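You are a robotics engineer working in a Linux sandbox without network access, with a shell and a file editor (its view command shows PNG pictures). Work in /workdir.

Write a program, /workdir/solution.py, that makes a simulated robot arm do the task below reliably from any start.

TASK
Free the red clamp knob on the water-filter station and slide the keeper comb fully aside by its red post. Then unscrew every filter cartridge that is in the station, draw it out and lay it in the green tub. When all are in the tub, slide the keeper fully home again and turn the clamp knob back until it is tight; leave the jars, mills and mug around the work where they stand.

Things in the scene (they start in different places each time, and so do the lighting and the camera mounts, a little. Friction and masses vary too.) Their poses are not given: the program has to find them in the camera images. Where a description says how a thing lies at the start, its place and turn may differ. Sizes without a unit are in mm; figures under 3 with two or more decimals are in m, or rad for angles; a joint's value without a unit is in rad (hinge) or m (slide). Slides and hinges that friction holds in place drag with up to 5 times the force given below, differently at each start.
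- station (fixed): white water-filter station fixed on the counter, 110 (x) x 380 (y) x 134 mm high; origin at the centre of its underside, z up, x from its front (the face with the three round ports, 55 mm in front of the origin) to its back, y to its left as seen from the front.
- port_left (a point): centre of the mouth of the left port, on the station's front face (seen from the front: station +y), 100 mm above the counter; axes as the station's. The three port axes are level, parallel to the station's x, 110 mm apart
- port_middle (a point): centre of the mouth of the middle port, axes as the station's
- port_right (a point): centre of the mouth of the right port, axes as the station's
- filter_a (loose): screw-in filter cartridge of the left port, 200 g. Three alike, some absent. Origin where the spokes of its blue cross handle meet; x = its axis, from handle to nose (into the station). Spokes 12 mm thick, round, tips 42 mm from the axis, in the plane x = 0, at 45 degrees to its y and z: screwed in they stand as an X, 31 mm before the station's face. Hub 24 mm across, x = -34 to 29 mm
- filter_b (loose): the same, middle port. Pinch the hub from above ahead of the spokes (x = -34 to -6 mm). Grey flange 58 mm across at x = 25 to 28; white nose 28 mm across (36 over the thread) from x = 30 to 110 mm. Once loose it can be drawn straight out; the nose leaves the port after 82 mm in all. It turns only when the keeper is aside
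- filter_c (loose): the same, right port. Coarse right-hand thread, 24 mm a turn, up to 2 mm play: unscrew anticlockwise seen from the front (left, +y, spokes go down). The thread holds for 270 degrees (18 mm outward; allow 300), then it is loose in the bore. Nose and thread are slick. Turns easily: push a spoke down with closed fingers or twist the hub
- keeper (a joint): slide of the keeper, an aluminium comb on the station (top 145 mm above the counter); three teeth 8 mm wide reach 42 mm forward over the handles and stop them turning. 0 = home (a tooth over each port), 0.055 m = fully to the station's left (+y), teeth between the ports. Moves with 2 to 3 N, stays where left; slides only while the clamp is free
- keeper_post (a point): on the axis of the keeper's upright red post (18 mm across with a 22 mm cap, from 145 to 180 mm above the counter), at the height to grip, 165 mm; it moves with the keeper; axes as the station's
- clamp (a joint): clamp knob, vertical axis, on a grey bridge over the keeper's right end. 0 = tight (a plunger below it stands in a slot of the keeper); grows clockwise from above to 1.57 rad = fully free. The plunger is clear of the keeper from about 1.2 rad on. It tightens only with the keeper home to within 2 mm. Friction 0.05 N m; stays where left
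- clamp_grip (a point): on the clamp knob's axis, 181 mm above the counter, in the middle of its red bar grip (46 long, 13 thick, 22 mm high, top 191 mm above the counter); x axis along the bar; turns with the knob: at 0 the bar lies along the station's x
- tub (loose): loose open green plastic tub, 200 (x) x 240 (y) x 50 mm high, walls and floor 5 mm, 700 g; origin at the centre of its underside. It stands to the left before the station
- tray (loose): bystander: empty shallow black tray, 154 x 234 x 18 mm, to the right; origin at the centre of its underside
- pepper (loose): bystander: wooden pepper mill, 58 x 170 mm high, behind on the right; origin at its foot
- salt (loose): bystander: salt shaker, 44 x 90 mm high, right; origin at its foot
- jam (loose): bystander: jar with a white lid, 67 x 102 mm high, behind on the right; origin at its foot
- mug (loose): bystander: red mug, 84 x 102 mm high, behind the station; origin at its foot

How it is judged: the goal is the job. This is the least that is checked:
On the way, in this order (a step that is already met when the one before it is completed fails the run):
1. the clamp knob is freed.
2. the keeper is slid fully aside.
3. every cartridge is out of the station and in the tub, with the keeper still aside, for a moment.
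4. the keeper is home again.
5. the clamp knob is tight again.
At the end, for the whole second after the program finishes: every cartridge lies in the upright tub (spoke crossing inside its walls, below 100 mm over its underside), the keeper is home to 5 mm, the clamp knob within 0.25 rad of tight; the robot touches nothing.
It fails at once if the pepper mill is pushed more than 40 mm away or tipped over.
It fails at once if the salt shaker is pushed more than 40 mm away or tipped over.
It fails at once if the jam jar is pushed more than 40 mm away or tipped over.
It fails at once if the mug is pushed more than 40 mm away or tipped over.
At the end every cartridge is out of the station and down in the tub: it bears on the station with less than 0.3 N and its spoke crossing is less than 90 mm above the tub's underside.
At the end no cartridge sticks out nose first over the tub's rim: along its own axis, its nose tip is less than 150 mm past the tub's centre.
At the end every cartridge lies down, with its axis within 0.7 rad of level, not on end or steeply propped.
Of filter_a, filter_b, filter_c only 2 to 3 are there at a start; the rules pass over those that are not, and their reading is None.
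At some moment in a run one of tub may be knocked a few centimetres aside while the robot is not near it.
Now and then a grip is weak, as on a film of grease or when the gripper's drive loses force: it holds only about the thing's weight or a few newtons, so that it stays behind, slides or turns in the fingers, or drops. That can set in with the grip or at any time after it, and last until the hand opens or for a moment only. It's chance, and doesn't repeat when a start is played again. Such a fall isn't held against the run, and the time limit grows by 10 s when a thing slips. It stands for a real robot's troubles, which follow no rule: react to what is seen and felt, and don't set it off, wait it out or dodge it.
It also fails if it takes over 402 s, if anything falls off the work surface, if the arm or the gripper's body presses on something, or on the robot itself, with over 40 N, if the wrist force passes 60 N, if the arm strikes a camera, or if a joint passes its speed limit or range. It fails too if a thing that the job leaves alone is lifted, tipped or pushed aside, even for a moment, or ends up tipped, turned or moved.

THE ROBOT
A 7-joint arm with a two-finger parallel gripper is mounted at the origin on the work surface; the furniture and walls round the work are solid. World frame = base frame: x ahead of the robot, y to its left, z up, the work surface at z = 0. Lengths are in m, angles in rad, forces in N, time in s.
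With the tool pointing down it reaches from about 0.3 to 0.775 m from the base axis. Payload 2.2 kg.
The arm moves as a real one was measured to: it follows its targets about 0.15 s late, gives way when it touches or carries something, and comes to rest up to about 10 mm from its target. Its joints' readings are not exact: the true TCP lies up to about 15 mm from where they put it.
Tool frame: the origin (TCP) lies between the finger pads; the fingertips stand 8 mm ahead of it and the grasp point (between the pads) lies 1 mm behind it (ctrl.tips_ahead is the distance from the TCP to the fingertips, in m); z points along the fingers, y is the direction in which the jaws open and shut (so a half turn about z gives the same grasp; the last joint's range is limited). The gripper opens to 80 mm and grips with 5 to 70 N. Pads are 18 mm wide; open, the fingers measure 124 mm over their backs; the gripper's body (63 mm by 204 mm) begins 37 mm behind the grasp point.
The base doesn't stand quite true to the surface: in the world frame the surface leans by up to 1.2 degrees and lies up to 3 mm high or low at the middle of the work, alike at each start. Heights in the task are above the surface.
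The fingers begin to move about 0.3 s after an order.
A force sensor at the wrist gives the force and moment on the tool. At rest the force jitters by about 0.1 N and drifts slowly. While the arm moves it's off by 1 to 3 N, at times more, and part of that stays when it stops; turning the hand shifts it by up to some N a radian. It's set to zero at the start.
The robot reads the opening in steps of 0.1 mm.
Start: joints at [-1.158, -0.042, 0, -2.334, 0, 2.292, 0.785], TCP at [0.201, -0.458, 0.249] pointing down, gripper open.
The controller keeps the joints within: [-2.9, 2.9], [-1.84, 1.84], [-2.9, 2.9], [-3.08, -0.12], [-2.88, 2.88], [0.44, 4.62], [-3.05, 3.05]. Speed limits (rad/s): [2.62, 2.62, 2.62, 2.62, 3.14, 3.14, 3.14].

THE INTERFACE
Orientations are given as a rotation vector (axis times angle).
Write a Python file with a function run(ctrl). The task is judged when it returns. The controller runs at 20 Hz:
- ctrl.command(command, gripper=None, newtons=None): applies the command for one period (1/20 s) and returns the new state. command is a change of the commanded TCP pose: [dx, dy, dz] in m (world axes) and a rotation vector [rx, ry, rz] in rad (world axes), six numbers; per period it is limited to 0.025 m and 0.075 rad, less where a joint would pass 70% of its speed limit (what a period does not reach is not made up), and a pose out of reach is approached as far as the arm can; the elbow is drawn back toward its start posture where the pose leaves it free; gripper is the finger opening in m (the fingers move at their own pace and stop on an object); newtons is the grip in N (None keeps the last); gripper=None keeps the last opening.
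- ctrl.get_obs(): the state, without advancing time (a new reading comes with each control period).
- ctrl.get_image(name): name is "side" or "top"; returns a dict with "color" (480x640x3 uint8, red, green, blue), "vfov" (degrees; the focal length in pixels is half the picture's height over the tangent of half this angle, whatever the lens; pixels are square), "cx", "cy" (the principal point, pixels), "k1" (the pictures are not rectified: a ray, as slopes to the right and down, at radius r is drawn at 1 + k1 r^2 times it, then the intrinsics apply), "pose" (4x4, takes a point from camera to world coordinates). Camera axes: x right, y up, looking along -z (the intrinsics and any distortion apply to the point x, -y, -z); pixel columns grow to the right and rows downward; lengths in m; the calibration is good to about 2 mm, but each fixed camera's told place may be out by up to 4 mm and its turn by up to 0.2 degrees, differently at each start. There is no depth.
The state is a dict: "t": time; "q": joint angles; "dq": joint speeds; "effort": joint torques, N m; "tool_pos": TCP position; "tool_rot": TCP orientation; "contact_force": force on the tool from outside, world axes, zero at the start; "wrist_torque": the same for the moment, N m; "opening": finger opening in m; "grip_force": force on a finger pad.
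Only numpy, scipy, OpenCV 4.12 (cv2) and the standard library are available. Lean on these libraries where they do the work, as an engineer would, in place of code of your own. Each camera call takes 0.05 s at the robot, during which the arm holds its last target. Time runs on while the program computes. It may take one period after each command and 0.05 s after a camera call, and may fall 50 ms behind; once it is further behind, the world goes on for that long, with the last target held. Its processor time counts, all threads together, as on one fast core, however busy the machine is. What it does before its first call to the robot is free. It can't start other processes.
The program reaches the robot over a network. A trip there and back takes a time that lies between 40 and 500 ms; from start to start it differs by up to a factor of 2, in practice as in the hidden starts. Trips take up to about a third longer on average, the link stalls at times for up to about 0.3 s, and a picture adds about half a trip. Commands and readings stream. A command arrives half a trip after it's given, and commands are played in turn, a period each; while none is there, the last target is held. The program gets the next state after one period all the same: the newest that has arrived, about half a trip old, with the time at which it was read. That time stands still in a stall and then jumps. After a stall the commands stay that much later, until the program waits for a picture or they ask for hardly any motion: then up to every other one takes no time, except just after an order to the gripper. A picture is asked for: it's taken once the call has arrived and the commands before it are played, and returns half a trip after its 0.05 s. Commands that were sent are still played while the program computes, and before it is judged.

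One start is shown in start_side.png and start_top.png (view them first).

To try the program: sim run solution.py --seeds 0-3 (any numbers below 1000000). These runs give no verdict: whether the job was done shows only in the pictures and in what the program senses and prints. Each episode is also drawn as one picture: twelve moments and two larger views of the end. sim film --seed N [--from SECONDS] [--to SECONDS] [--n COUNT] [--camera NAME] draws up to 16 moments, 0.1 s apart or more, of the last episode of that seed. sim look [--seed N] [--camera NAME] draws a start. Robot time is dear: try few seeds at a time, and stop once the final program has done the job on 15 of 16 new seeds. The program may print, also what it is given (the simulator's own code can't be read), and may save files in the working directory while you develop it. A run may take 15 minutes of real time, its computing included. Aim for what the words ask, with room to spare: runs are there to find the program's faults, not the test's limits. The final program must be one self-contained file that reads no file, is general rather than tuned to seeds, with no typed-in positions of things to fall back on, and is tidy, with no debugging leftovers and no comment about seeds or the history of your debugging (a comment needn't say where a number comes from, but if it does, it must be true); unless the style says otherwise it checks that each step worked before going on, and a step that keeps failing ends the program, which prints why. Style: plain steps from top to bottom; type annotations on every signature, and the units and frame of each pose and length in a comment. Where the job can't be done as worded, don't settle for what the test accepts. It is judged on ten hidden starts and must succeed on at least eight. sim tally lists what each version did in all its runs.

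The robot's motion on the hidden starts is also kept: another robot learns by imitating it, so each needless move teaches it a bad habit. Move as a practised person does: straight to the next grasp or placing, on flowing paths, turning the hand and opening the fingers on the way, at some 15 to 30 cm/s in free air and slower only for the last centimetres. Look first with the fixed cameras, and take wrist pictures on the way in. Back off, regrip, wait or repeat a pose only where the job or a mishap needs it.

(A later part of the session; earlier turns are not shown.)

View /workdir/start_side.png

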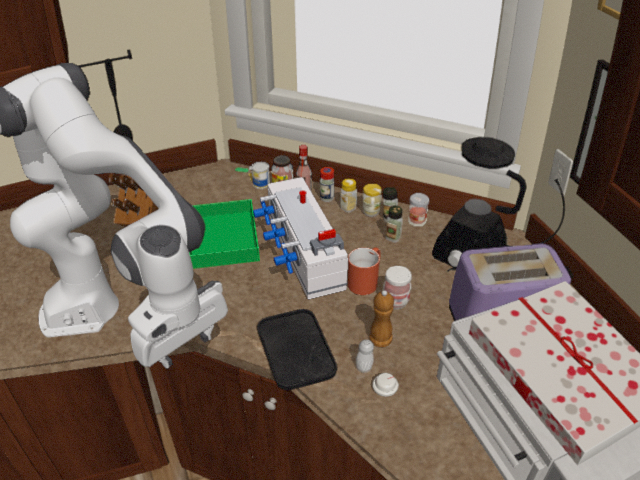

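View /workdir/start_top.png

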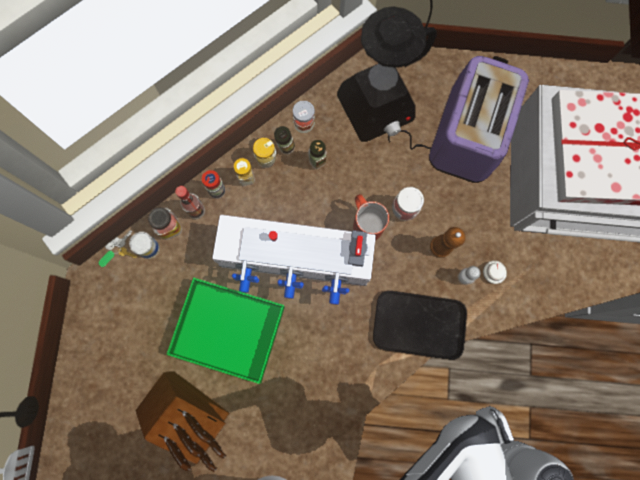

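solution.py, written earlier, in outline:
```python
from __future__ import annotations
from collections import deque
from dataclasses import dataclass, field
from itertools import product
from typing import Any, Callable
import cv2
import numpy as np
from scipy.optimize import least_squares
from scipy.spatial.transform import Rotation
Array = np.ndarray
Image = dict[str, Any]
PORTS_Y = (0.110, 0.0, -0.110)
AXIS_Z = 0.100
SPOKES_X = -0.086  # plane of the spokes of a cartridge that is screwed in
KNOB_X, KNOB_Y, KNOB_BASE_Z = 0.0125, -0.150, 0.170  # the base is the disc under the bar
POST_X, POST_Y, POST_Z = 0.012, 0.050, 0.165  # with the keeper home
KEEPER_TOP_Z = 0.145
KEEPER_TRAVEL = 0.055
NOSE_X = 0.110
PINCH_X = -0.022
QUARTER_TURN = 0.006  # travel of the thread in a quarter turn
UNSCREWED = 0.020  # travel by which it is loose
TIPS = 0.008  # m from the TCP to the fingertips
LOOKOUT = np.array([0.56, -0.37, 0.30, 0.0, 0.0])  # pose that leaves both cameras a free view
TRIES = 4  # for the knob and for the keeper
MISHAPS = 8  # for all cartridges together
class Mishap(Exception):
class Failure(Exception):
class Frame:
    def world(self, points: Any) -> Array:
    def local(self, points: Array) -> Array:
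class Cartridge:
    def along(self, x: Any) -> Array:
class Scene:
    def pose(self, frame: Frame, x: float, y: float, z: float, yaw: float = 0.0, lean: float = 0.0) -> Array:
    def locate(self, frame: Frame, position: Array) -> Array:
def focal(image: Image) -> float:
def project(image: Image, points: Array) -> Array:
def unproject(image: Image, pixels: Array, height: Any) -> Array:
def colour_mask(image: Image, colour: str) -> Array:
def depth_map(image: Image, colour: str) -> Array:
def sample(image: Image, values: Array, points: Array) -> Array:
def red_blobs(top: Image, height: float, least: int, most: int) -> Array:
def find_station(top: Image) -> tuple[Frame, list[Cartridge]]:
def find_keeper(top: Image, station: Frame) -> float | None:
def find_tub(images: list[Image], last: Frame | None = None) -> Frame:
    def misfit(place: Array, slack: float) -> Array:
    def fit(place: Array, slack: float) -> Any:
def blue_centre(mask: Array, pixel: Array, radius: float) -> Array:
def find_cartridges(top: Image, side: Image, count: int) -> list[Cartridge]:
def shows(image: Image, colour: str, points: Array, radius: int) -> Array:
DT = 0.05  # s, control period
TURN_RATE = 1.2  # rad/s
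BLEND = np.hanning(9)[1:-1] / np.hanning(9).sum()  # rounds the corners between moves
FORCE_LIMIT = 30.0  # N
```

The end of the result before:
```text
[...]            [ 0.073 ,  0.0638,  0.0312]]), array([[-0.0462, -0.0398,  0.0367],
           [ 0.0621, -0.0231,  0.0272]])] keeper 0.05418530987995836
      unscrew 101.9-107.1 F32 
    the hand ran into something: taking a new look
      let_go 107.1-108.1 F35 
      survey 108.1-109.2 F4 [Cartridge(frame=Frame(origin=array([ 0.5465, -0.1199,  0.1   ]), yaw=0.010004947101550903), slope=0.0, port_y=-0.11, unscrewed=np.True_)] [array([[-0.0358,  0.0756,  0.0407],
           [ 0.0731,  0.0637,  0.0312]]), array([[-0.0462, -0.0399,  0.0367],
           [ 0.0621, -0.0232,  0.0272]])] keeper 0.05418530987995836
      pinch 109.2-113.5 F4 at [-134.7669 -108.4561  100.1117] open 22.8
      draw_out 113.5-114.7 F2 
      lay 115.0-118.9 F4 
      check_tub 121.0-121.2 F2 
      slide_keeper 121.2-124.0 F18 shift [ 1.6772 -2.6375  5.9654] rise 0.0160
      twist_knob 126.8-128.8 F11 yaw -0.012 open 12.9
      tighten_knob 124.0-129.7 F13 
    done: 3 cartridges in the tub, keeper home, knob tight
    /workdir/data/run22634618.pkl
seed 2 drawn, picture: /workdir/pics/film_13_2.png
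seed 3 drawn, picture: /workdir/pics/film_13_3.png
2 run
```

```bash
cd /workdir; cat > dev/strokes.py <<'E'
import pickle,sys,numpy as np,cv2
sys.path.insert(0,'.');import solution as S
rows=[]
for f in sys.argv[1:]:
    L,I=pickle.load(open(f,'rb'));s=I[-1]['scene'];sc=S.Scene(S.Frame(*s['st']),None,[],shift=s['shift'],rise=s['rise'])
    tag=np.array([l['tag']=='unscrew' for l in L]);st=np.where(np.diff(tag.astype(int))==1)[0];en=np.where(np.diff(tag.astype(int))==-1)[0]
    for a,b in zip(st,en):
        P=np.array([sc.locate(sc.station,l['tool_pos']) for l in L[a:b+12]]);G=np.array([sc.locate(sc.station,l['goal'][:3]) for l in L[a:b+12]]);F=np.array([l['contact_force'] for l in L[a:b+12]])
        py=min(S.PORTS_Y,key=lambda y:abs(y-G[-14,1]));o=[S.SPOKES_X,py,.108];P=(P-o)*1e3;G=(G-o)*1e3
        # split in loops at the top
        cut=[0]+[i for i in range(1,len(P)) if P[i-1,1]>0>=P[i,1] and P[i,2]>44 and abs(P[i,0])<35]+[len(P)]
        cut=[c for i,c in enumerate(cut) if i==0 or c>25]
        row=[]
        for c0,c1 in list(zip(cut,cut[1:]))[:5]:
            im=np.full((250,380,3),255,np.uint8);px=lambda y,h:(int(190+y*3.2),int(215-h*3.2))
            cv2.circle(im,px(0,0),38,(255,200,150));cv2.circle(im,px(0,0),134,(255,220,200))
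            for y in(-55,55): cv2.rectangle(im,px(y-4,45),px(y+4,37),(150,150,150))
            cv2.polylines(im,[np.array([px(*g[1:]) for g in G[max(c0-7,0):c1-7]])],False,(0,200,0))
            for i in range(c0,c1):
                p=P[i];cv2.circle(im,px(*p[1:]),2,(0,0,0),-1)
                if np.linalg.norm(F[i])>2.5: cv2.line(im,px(*p[1:]),px(p[1]+F[i,1]*.7,p[2]+F[i,2]*.7),(0,0,255))
            m=P[c0:c1,2]<30;cv2.putText(im,f"{f[-8:-4]} t{(a+c0)*.05:.1f} p{py} x{np.median(P[c0:c1][m,0]) if m.any() else 0:.0f} Fx{F[c0:c1,0].min():.0f}/{F[c0:c1,0].max():.0f}",(2,243),0,.45,(0,0,0));row.append(im)
        while len(row)<5: row.append(row[0]*0+255)
        rows.append(np.hstack(row))
cv2.imwrite('dev/p.png',np.vstack(rows[:8]))
E
python3 dev/strokes.py data/run22628898.pkl data/run22634618.pkl; sim film --seed 2 --from 34 --to 41 --n 16 --camera side
```

View /workdir/dev/p.png

```text
picture: /workdir/pics/part_0_2.png
```

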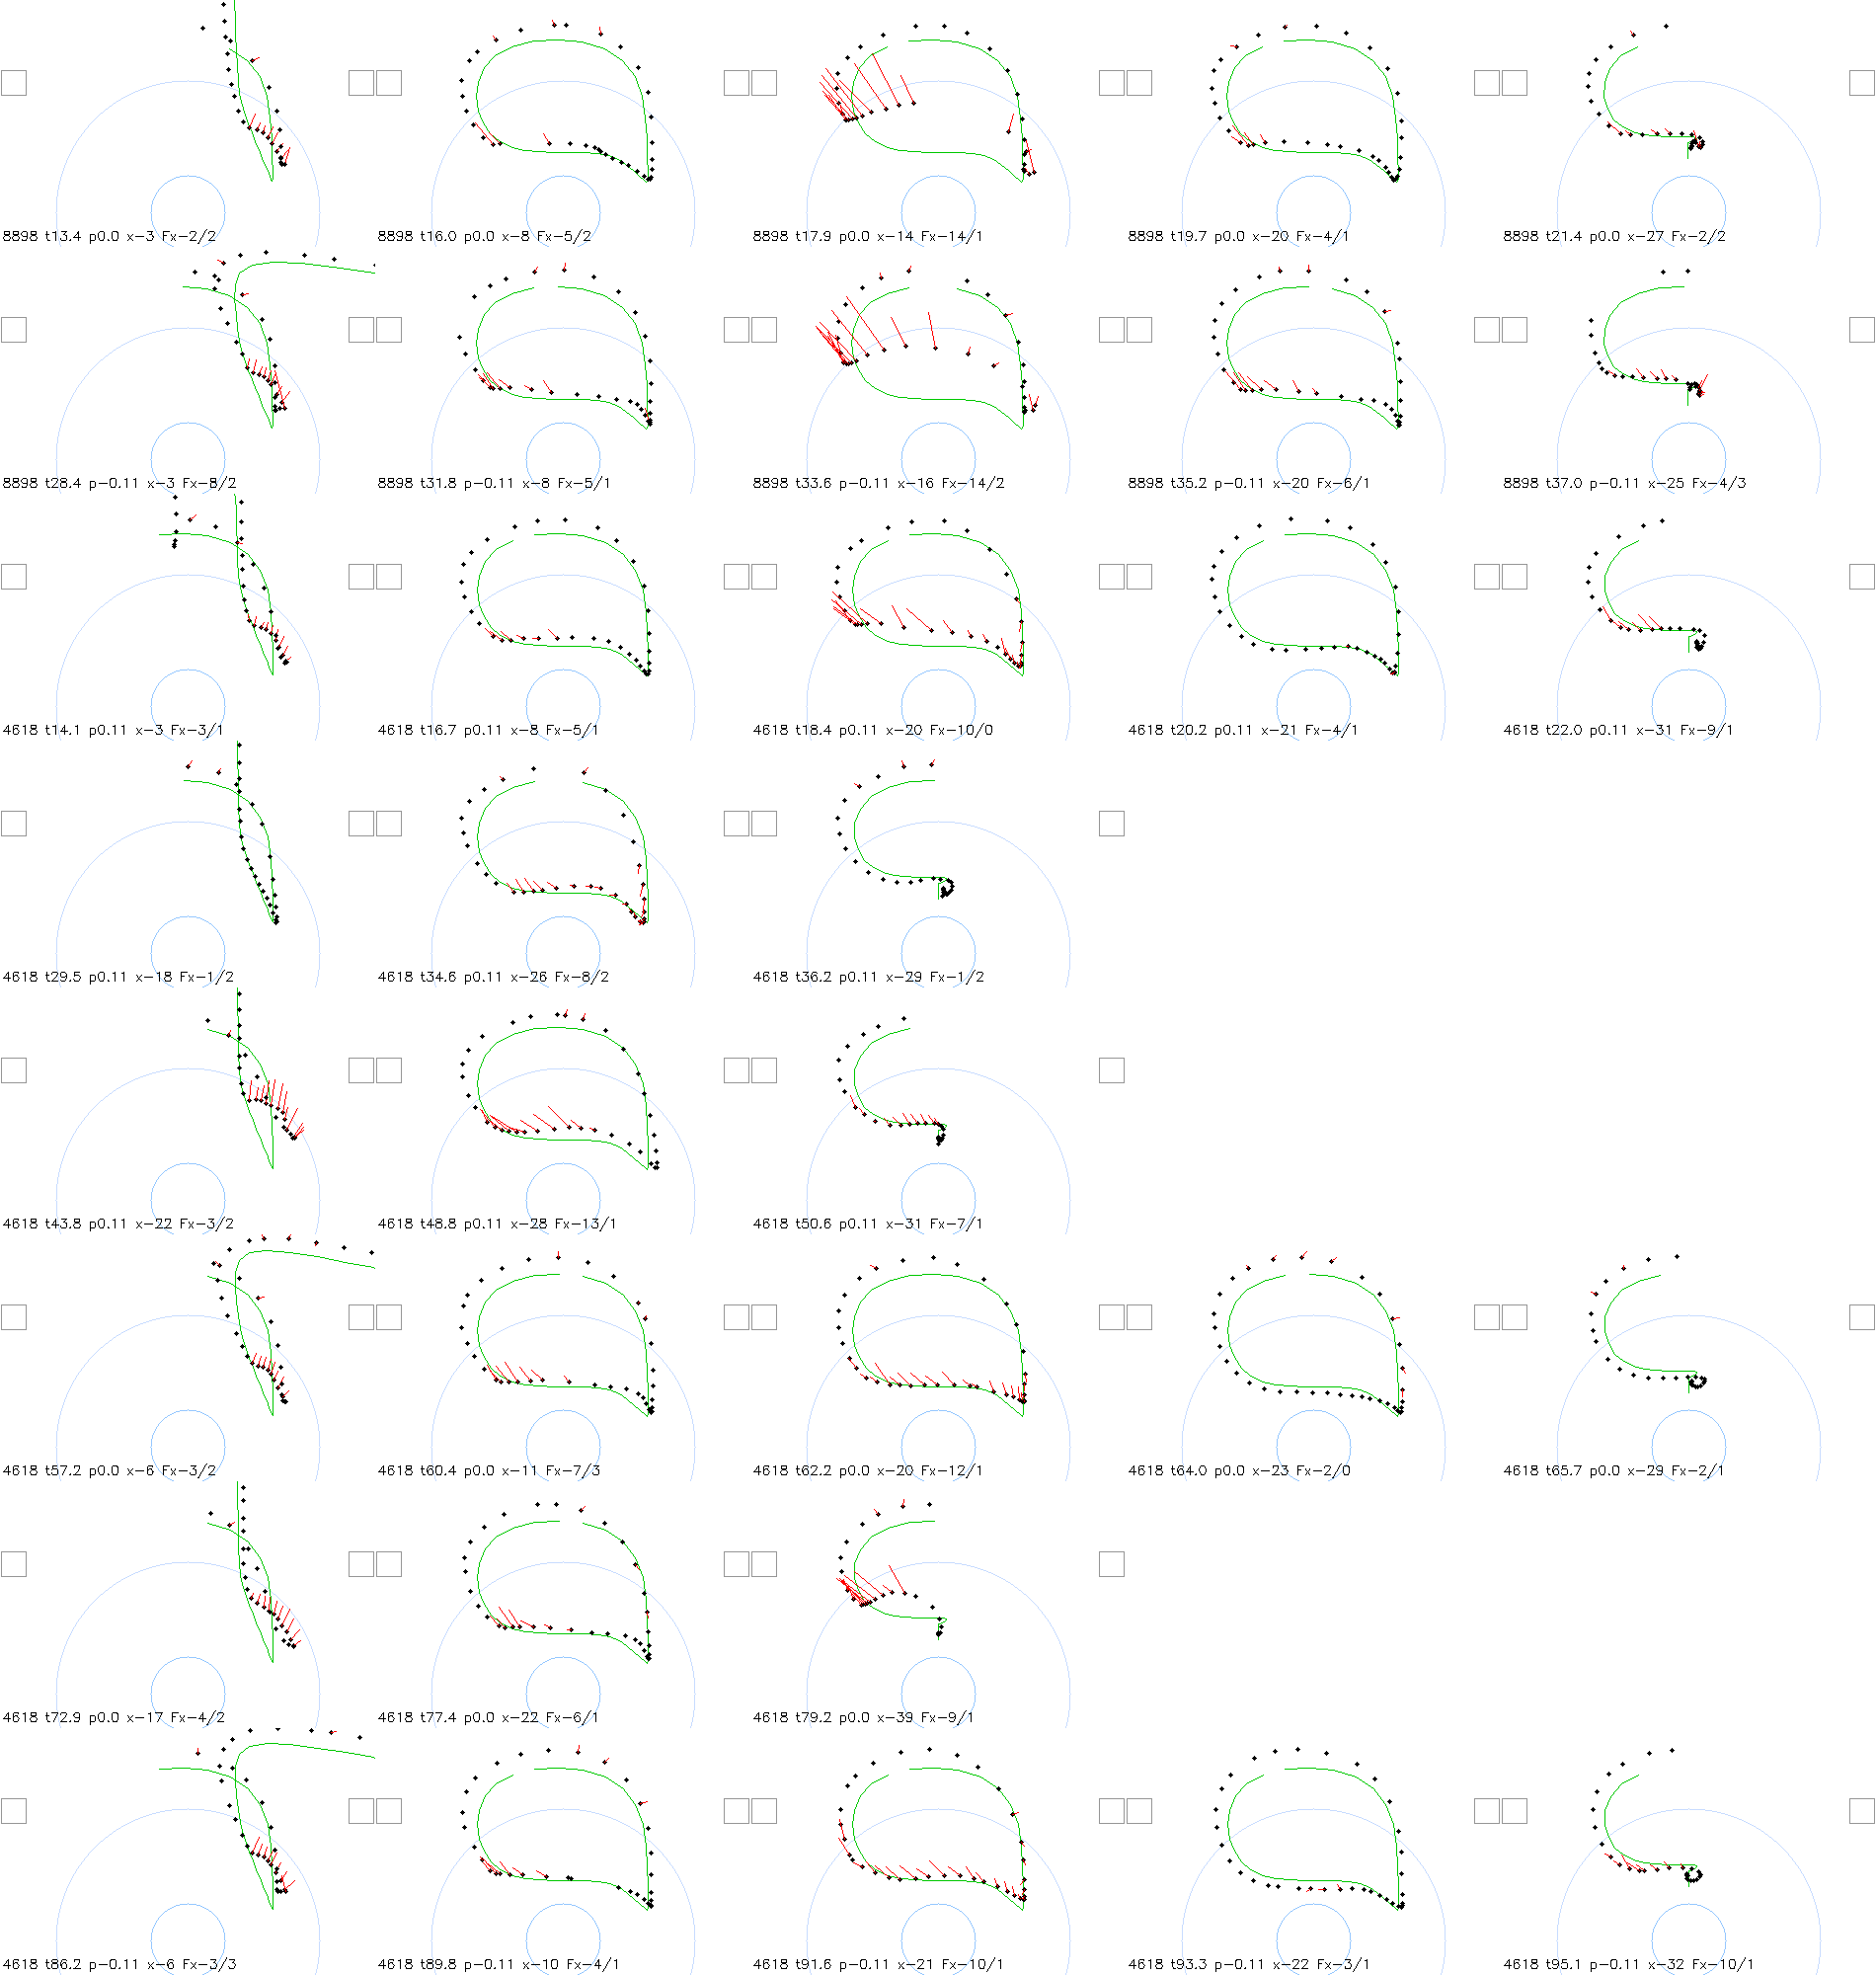

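```bash
cd /workdir; sim film --seed 2 --from 32.9 --to 35.9 --n 16 --camera side; python3 - <<'E'
import cv2,glob,os,numpy as np
f=max(glob.glob('pics/part*'),key=os.path.getmtime);im=cv2.imread(f);print(im.shape)
h,w=im.shape[0]//4,im.shape[1]//4
o=[cv2.resize(im[r*h+int(h*.44):r*h+int(h*.62),c*w+int(w*.38):c*w+int(w*.56)],(440,330),interpolation=cv2.INTER_CUBIC) for r in range(4) for c in range(4)]
cv2.imwrite('dev/p.png',np.vstack([np.hstack(o[i:i+4]) for i in (0,4,8,12)]))
import pickle,sys;sys.path.insert(0,'.');import solution as S
np.set_printoptions(precision=1,suppress=True,linewidth=150)
L,I=pickle.load(open('data/run22628898.pkl','rb'));s=I[-1]['scene'];sc=S.Scene(S.Frame(*s['st']),None,[],shift=s['shift'],rise=s['rise'])
for i in list(range(615,695))+list(range(745,790)):
    l=L[i];print(round(l['t'],2),(sc.locate(sc.station,l['tool_pos'])-[-.086,-.11,.108])*1e3,l['contact_force'],l['wrist_torque']*10,round(l['opening']*1e3,1))
E
```

View /workdir/dev/p.png

```text
picture: /workdir/pics/part_1_2.png
(900, 1200, 3)
31.3 [-2.5 18.8 29. ] [-1.1  1.2  4. ] [5.  3.5 0.3] 0.4
31.35 [-2.1 20.7 27.3] [-1.7  1.6  5.9] [5.8 2.9 0. ] 0.4
31.39 [-1.7 22.6 26.9] [-0.4  1.4  3.3] [2.7 0.5 0. ] 0.4
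31.44 [-1.4 24.2 26.2] [0.6 1.  3.9] [ 3.1  0.4 -0. ] 0.4
31.49 [-1.4 25.4 24.9] [-0.6  1.7  4.5] [ 4.1  1.2 -0. ] 0.4
31.53 [-1.7 26.4 23.5] [-1.5  2.3  5.4] [ 5.9  2.1 -0. ] 0.4
31.6 [-2.3 28.3 20.5] [-0.7  2.   3.5] [ 5.8  1.6 -0. ] 0.4
31.65 [-2.7 29.8 17.8] [-0.1  3.5  5.3] [ 8.9  1.1 -0. ] 0.4
31.7 [-2.4 30.8 16.2] [-8.  -4.6 17. ] [-5.8 15.   1.5] 0.4
31.75 [-2.5 29.2 16. ] [ 0.7 -1.3  0. ] [-0.3 -0.2  0.2] 0.4
31.8 [-2.8 28.  15.4] [ 0.  -1.  -0.7] [-0.4  0.2  0. ] 0.4
31.85 [-2.8 27.7 15.6] [-0.1 -0.1 -0.6] [-0.2  0.4 -0.1] 0.4
31.9 [-2.7 27.7 16.7] [-0.4  0.4 -1. ] [ 0.2  0.1 -0.1] 0.4
31.95 [-2.3 27.7 19.5] [-0.4  0.  -1.9] [ 0.2  0.1 -0. ] 0.4
32.0 [-1.8 27.7 24.3] [ 0.1  0.6 -1.7] [ 0.4 -0.1 -0.1] 0.4
32.04 [-1.6 27.6 29.5] [-0.3  1.  -0.3] [ 0.8 -0.2  0. ] 0.4
32.1 [-1.7 26.1 38. ] [-0.4  0.9 -0.4] [ 1.5 -0.3  0.1] 0.4
32.14 [-2.1 23.5 44.3] [0.1 1.5 0.5] [ 1.4 -0.1 -0. ] 0.4
32.2 [-2.8 17.4 52. ] [-0.1  2.7  0.4] [ 1.5 -0.1 -0.1] 0.4
32.25 [-3.6  9.9 56.9] [-0.5  1.4  1.2] [ 1.2  0.5 -0. ] 0.4
32.29 [-3.8  2.3 59.2] [0.8 0.7 1.9] [ 0.9  0.2 -0. ] 0.4
32.35 [-4.8 -9.  59.2] [1.2 1.5 2.1] [-0.3 -0.6 -0.1] 0.4
32.4 [ -6.6 -17.9  57.1] [-0.  -0.5  0.7] [-0.8  0.2 -0.1] 0.4
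32.43 [ -7.7 -22.9  54.9] [-0.7 -1.1 -0.1] [-1.2  0.4 -0. ] 0.4
32.48 [ -8.9 -27.9  51.4] [-0.4 -1.2  0.5] [-1.4  0.5  0.1] 0.4
32.48 [ -8.9 -27.9  51.4] [-0.4 -1.2  0.5] [-1.4  0.5  0.1] 0.4
32.6 [-10.4 -32.5  38.5] [-0.4 -1.5  0. ] [-1.   0.5  0.1] 0.4
32.65 [-10.1 -30.7  33.2] [-1.  -1.  -1.3] [-0.6  0.3 -0.1] 0.4
32.7 [ -9.6 -27.8  28.4] [-1.  -0.7  0.1] [-0.7  0.6 -0. ] 0.4
32.74 [ -9.1 -25.   24.9] [-1.2 -2.   1.4] [-3.4  1.4  0.1] 0.4
32.8 [ -8.2 -23.1  22.6] [-2.8 -5.1  5.7] [-9.2  5.5  0.3] 0.4
32.85 [ -7.9 -22.   22.5] [-4.9 -4.5  6.7] [-8.5  8.4  0.3] 0.4
32.9 [ -7.7 -19.8  22.4] [-5. -6.  7.] [-9.9  8.3  0.4] 0.4
32.94 [ -7.1 -16.9  22.5] [-2.3 -4.5  3.8] [-5.9  3.1 -0.1] 0.4
33.0 [-6.9 -9.8 22. ] [-2.4 -3.2  2.1] [-6.8  6.1  0.7] 0.4
33.04 [-7.2 -3.7 21.2] [-2.7 -3.2  5.2] [-6.5  4.8  0.3] 0.4
33.1 [-7.   4.6 20.6] [-0.8 -0.5 -1.6] [-3.5  0.5  0.1] 0.4
33.15 [-7.2 11.3 19.8] [-0.1 -0.   0.5] [ 0.6 -0.2 -0. ] 0.4
33.2 [-7.6 17.2 19.1] [ 0.9  0.1 -1. ] [ 0.2 -0.1  0. ] 0.4
33.25 [-8.  21.3 18.2] [ 0.1 -0.5  0.4] [0.2 0.1 0. ] 0.4
33.29 [-8.2 23.5 17.3] [0.  0.5 0.2] [-0.1 -0.  -0. ] 0.4
33.34 [-8.3 25.  15.9] [0.3 1.1 1.1] [ 0.2  0.1 -0. ] 0.4
33.4 [-8.3 26.1 13.8] [-0.3  0.7  1. ] [ 1.4  0.3 -0.1] 0.4
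33.45 [-8.4 27.1 12. ] [0.2 0.4 0.9] [ 1.1 -0.2 -0.1] 0.4
33.49 [-8.7 27.6 11. ] [-0.2 -2.4  7.1] [-2.7 -0.6 -0.3] 0.4
33.55 [-8.1 27.6 11.7] [-0.8 -0.4  0.2] [-0.8  0.8  0.1] 0.4
33.59 [-7.8 27.7 12.2] [-0.3  0.4 -1. ] [ 0.2 -0.2 -0. ] 0.4
33.65 [-7.6 27.7 14.4] [-0.5  0.3 -1.2] [0.1 0.1 0. ] 0.4
33.7 [-7.3 27.8 18.3] [-1.1  0.1 -1.4] [ 0.2  0.1 -0.1] 0.4
33.75 [-7.  27.9 24. ] [ 0.4 -0.2 -1.5] [ 0.3 -0.1 -0. ] 0.4
33.8 [-7.  27.6 31.1] [-0.2  1.1 -0.2] [ 0.8 -0.1 -0. ] 0.4
33.85 [-7.4 26.2 38.9] [-1.7  1.2 -0.3] [ 1.4 -0.2 -0. ] 0.4
33.9 [-7.9 23.1 46.5] [-1.1  1.2  0.3] [ 1.6 -0.1 -0. ] 0.4
33.95 [-8.6 17.5 52.9] [0.1 0.2 0.9] [ 1.5 -0.2 -0.1] 0.4
34.0 [-9.4  9.8 57.6] [-1.   0.5  1.5] [ 1.2  0.4 -0. ] 0.4
34.05 [-9.7  0.4 59.8] [0.7 0.4 3.4] [ 0.  -0.9 -0. ] 0.4
34.1 [-10.8  -9.3  59.5] [1.7 1.1 2.4] [-0.6 -1.  -0.1] 0.4
34.15 [-12.7 -18.   57.2] [-0.4 -0.4  2.4] [-1.1  0.4 -0.1] 0.4
34.19 [-14.  -23.8  54.3] [-0.2 -0.4  1.4] [-1.1  0.4 -0.1] 0.4
34.25 [-15.5 -29.3  48.9] [ 0.9 -2.   0.7] [-1.2  0.5 -0.2] 0.4
34.3 [-16.2 -31.5  43.7] [ 0.2 -1.1  1.1] [-1.1  0.6 -0. ] 0.4
34.35 [-16.3 -31.8  38.4] [-1.3 -0.4  1.5] [-0.6  0.4 -0.1] 0.4
34.4 [-15.9 -30.7  33.5] [-3.8 -2.2  8.4] [-4.4  6.6  0.5] 0.4
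34.45 [-15.3 -29.9  30.6] [-6.5 -6.9 13.7] [-13.2  14.2   0.7] 0.4
34.47 [-15.1 -29.9  30.3] [-6.5 -7.2 12. ] [-12.8  13.6   0.4] 0.4
34.47 [-15.1 -29.9  30.3] [-6.5 -7.2 12. ] [-12.8  13.6   0.4] 0.4
34.6 [-14.9 -29.   30.1] [ -8.8 -11.9  14.6] [-23.9  17.6   0.4] 0.4
34.64 [-14.8 -28.4  30.1] [ -9.9 -14.2  16. ] [-28.2  20.2   0.5] 0.4
34.7 [-14.6 -27.2  30.4] [-10.8 -16.3  16.7] [-32.7  22.2   0.5] 0.4
34.74 [-14.6 -25.7  31.1] [-11.8 -16.7  17.4] [-33.8  22.9   0.4] 0.4
34.8 [-14.7 -22.2  32.8] [-10.4 -16.4  20.2] [-31.1  24.3   0.6] 0.4
34.85 [-14.9 -17.1  34.6] [-13.6 -16.7  23.9] [-32.3  28.    0.7] 0.4
34.9 [-15.3 -10.3  35.7] [-7.7 -6.5 13.2] [-11.1  13.5   1. ] 0.4
34.95 [-15.6  -0.7  35.1] [-7.  -3.1 16.3] [-4.2 12.9  0.3] 0.4
35.0 [-16.1   9.6  33.4] [-1.8  0.7  3.1] [0.1 1.1 0.2] 0.4
35.04 [-16.6  17.8  29.5] [-1.   1.9  1.5] [ 3.2 -0.   0. ] 0.4
35.1 [-16.4  26.7  23. ] [-0.1  1.8  0.9] [ 2.5 -0.2  0. ] 0.4
35.15 [-16.7  30.8  16.9] [-1.6  1.4  4.1] [ 3.9  2.8 -0.3] 0.4
35.2 [-15.8  30.2  15.4] [-3.6 -1.8  7.3] [-2.4  6.1  0.3] 0.4
35.25 [-15.7  27.8  15.3] [-0.3 -1.1 -0. ] [-0.7  0.7 -0.3] 0.4
37.8 [-24.  -30.7  43.8] [ 0.1 -0.5  0.8] [-1.2  0.5  0. ] 0.4
37.84 [-24.2 -30.9  39.3] [ 0.6 -0.4  0.8] [-0.6  0.3 -0. ] 0.4
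37.9 [-23.9 -29.7  33.7] [-0.2 -0.   0.6] [-0.  -0.1 -0. ] 0.4
37.95 [-23.5 -28.4  30.3] [-0.6  0.4  0.4] [0.4 0.  0. ] 0.4
37.99 [-23.2 -27.4  28.6] [-0.3 -0.2  0.3] [0.1 0.1 0. ] 0.4
38.04 [-22.7 -25.9  27.4] [-0.3 -0.8  0.5] [-0.4  0.1 -0. ] 0.4
38.1 [-22.2 -23.3  26.5] [-1.8 -2.6  1.9] [-4.8  3.7  0.4] 0.4
38.15 [-21.9 -20.8  26.2] [-0.3 -1.6  1.6] [-3.7  1.8 -0. ] 0.4
38.2 [-21.6 -17.6  26. ] [-0.6 -0.5  0.2] [-1.7  0.9  0.1] 0.4
38.24 [-21.5 -14.1  25.7] [-3.4 -3.2  4.3] [-6.1  4.9  0.3] 0.4
38.3 [-21.1  -9.9  25.5] [-3.7 -3.   3.1] [-4.8  4.5  0.3] 0.4
38.34 [-20.9  -6.9  25.4] [-2.2 -2.6  4.2] [-5.3  5.3  0.4] 0.4
38.39 [-21.2  -3.8  25.1] [-0.9 -1.8  1.7] [-3.7  3.   0.3] 0.4
38.45 [-22.   -0.1  24.1] [ 0.9 -0.5 -0.3] [-0.2 -0.3 -0. ] 0.4
38.49 [-22.8   2.3  23. ] [ 1.  -0.3 -0.4] [-1.3 -2.4 -0.1] 0.8
38.54 [-23.9   3.7  21.9] [1.5 0.9 0.3] [-0.7 -2.5 -0.1] 3.8
38.6 [-26.2   3.7  20.8] [2.1 1.1 1.1] [ 0.8 -3.8  0.4] 8.9
38.65 [-28.6   3.5  20.3] [2.3 1.7 0.1] [ 2.8 -4.8  1.1] 12.6
38.7 [-30.6   3.4  20.4] [2.9 1.5 1.2] [ 3.3 -7.8  1.7] 15.2
38.74 [-32.1   3.4  20.9] [2.5 1.7 0.4] [ 3.8 -6.6  2.1] 16.3
38.8 [-34.7   3.5  21.4] [ 2.2  2.5 -0.4] [ 4.3 -5.4  2.2] 17.0
38.85 [-36.8   3.5  21.7] [-2.2  3.8  7.3] [10.9  4.9  1.9] 19.3
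38.9 [-38.3   3.4  22.6] [-0.6  1.1  3.4] [2.1 0.8 0.1] 29.3
38.95 [-39.4   2.7  23.5] [ 0.8 -0.2  2. ] [ 0.7 -1.2 -0. ] 38.9
38.99 [-40.1   2.   23.9] [ 0.4 -0.   0.8] [-0.3 -0.8  0.1] 43.1
39.05 [-41.1   1.1  23.5] [-0.1 -0.6  0.5] [-0.2 -0.2 -0. ] 45.1
39.1 [-42.1   0.6  22.7] [ 0.2 -0.3 -0.6] [ 0.   0.2 -0.1] 45.7
39.15 [-43.2   0.5  21.9] [ 0.2  0.3 -0.3] [0.1 0.2 0.1] 45.9
39.2 [-43.9   0.5  21. ] [-0.3  0.3  0.5] [ 0.3  0.3 -0.1] 45.9
39.25 [-44.5   0.4  19.4] [-0.7 -0.   0.7] [0.2 0.1 0.5] 46.0
39.3 [-44.9   0.2  17. ] [-0.2  0.   0.4] [ 0.4  0.3 -0.1] 46.0
39.35 [-45.2  -0.   13.6] [ 0.7 -0.1  0.8] [ 0.2  0.1 -0. ] 46.0
39.38 [-45.4  -0.2  10.9] [-0.2  0.3  1.1] [ 0.4  0.1 -0. ] 46.0
39.45 [-45.7  -0.7   4.9] [1.  0.6 0.5] [ 0.2 -0.   0. ] 46.0
39.5 [-45.8  -0.9   0.4] [-0.6 -0.   0.3] [0.1 0.  0. ] 46.0
39.55 [-46.   -1.   -3.7] [ 0.2  0.4 -1. ] [0.2 0.2 0. ] 46.0
39.6 [-46.   -1.1  -6.9] [-1.  -0.1 -0.7] [0.2 0.  0. ] 45.3
39.65 [-46.   -1.1  -8.9] [ 0.1 -0.1 -0.4] [0.3 0.2 0.1] 41.9
39.7 [-45.8  -1.   -9.7] [-0.2  0.2 -0.6] [0.4 0.2 0.1] 37.5
39.75 [-45.6  -1.   -9.7] [-0.1  0.2  0.4] [0.2 0.3 0.1] 32.8
39.8 [-45.3  -0.9  -9.5] [-0.2  0.2  0.6] [ 0.2  0.1 -0.1] 27.8
39.85 [-45.1  -0.9  -9.4] [-0.1  0.2  0.1] [ 0.1  0.1 -0.1] 22.9
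39.9 [-45.   -0.9  -9.3] [-0.3  0.3  0. ] [ 0.3  0.  -0. ] 17.8
39.95 [-45.   -0.9  -9.3] [-0.   0.3  0. ] [ 0.3  0.1 -0.1] 12.9
40.0 [-45.   -0.9  -9.3] [-0.1  0.2 -0.1] [ 0.3  0.1 -0.1] 7.8
```

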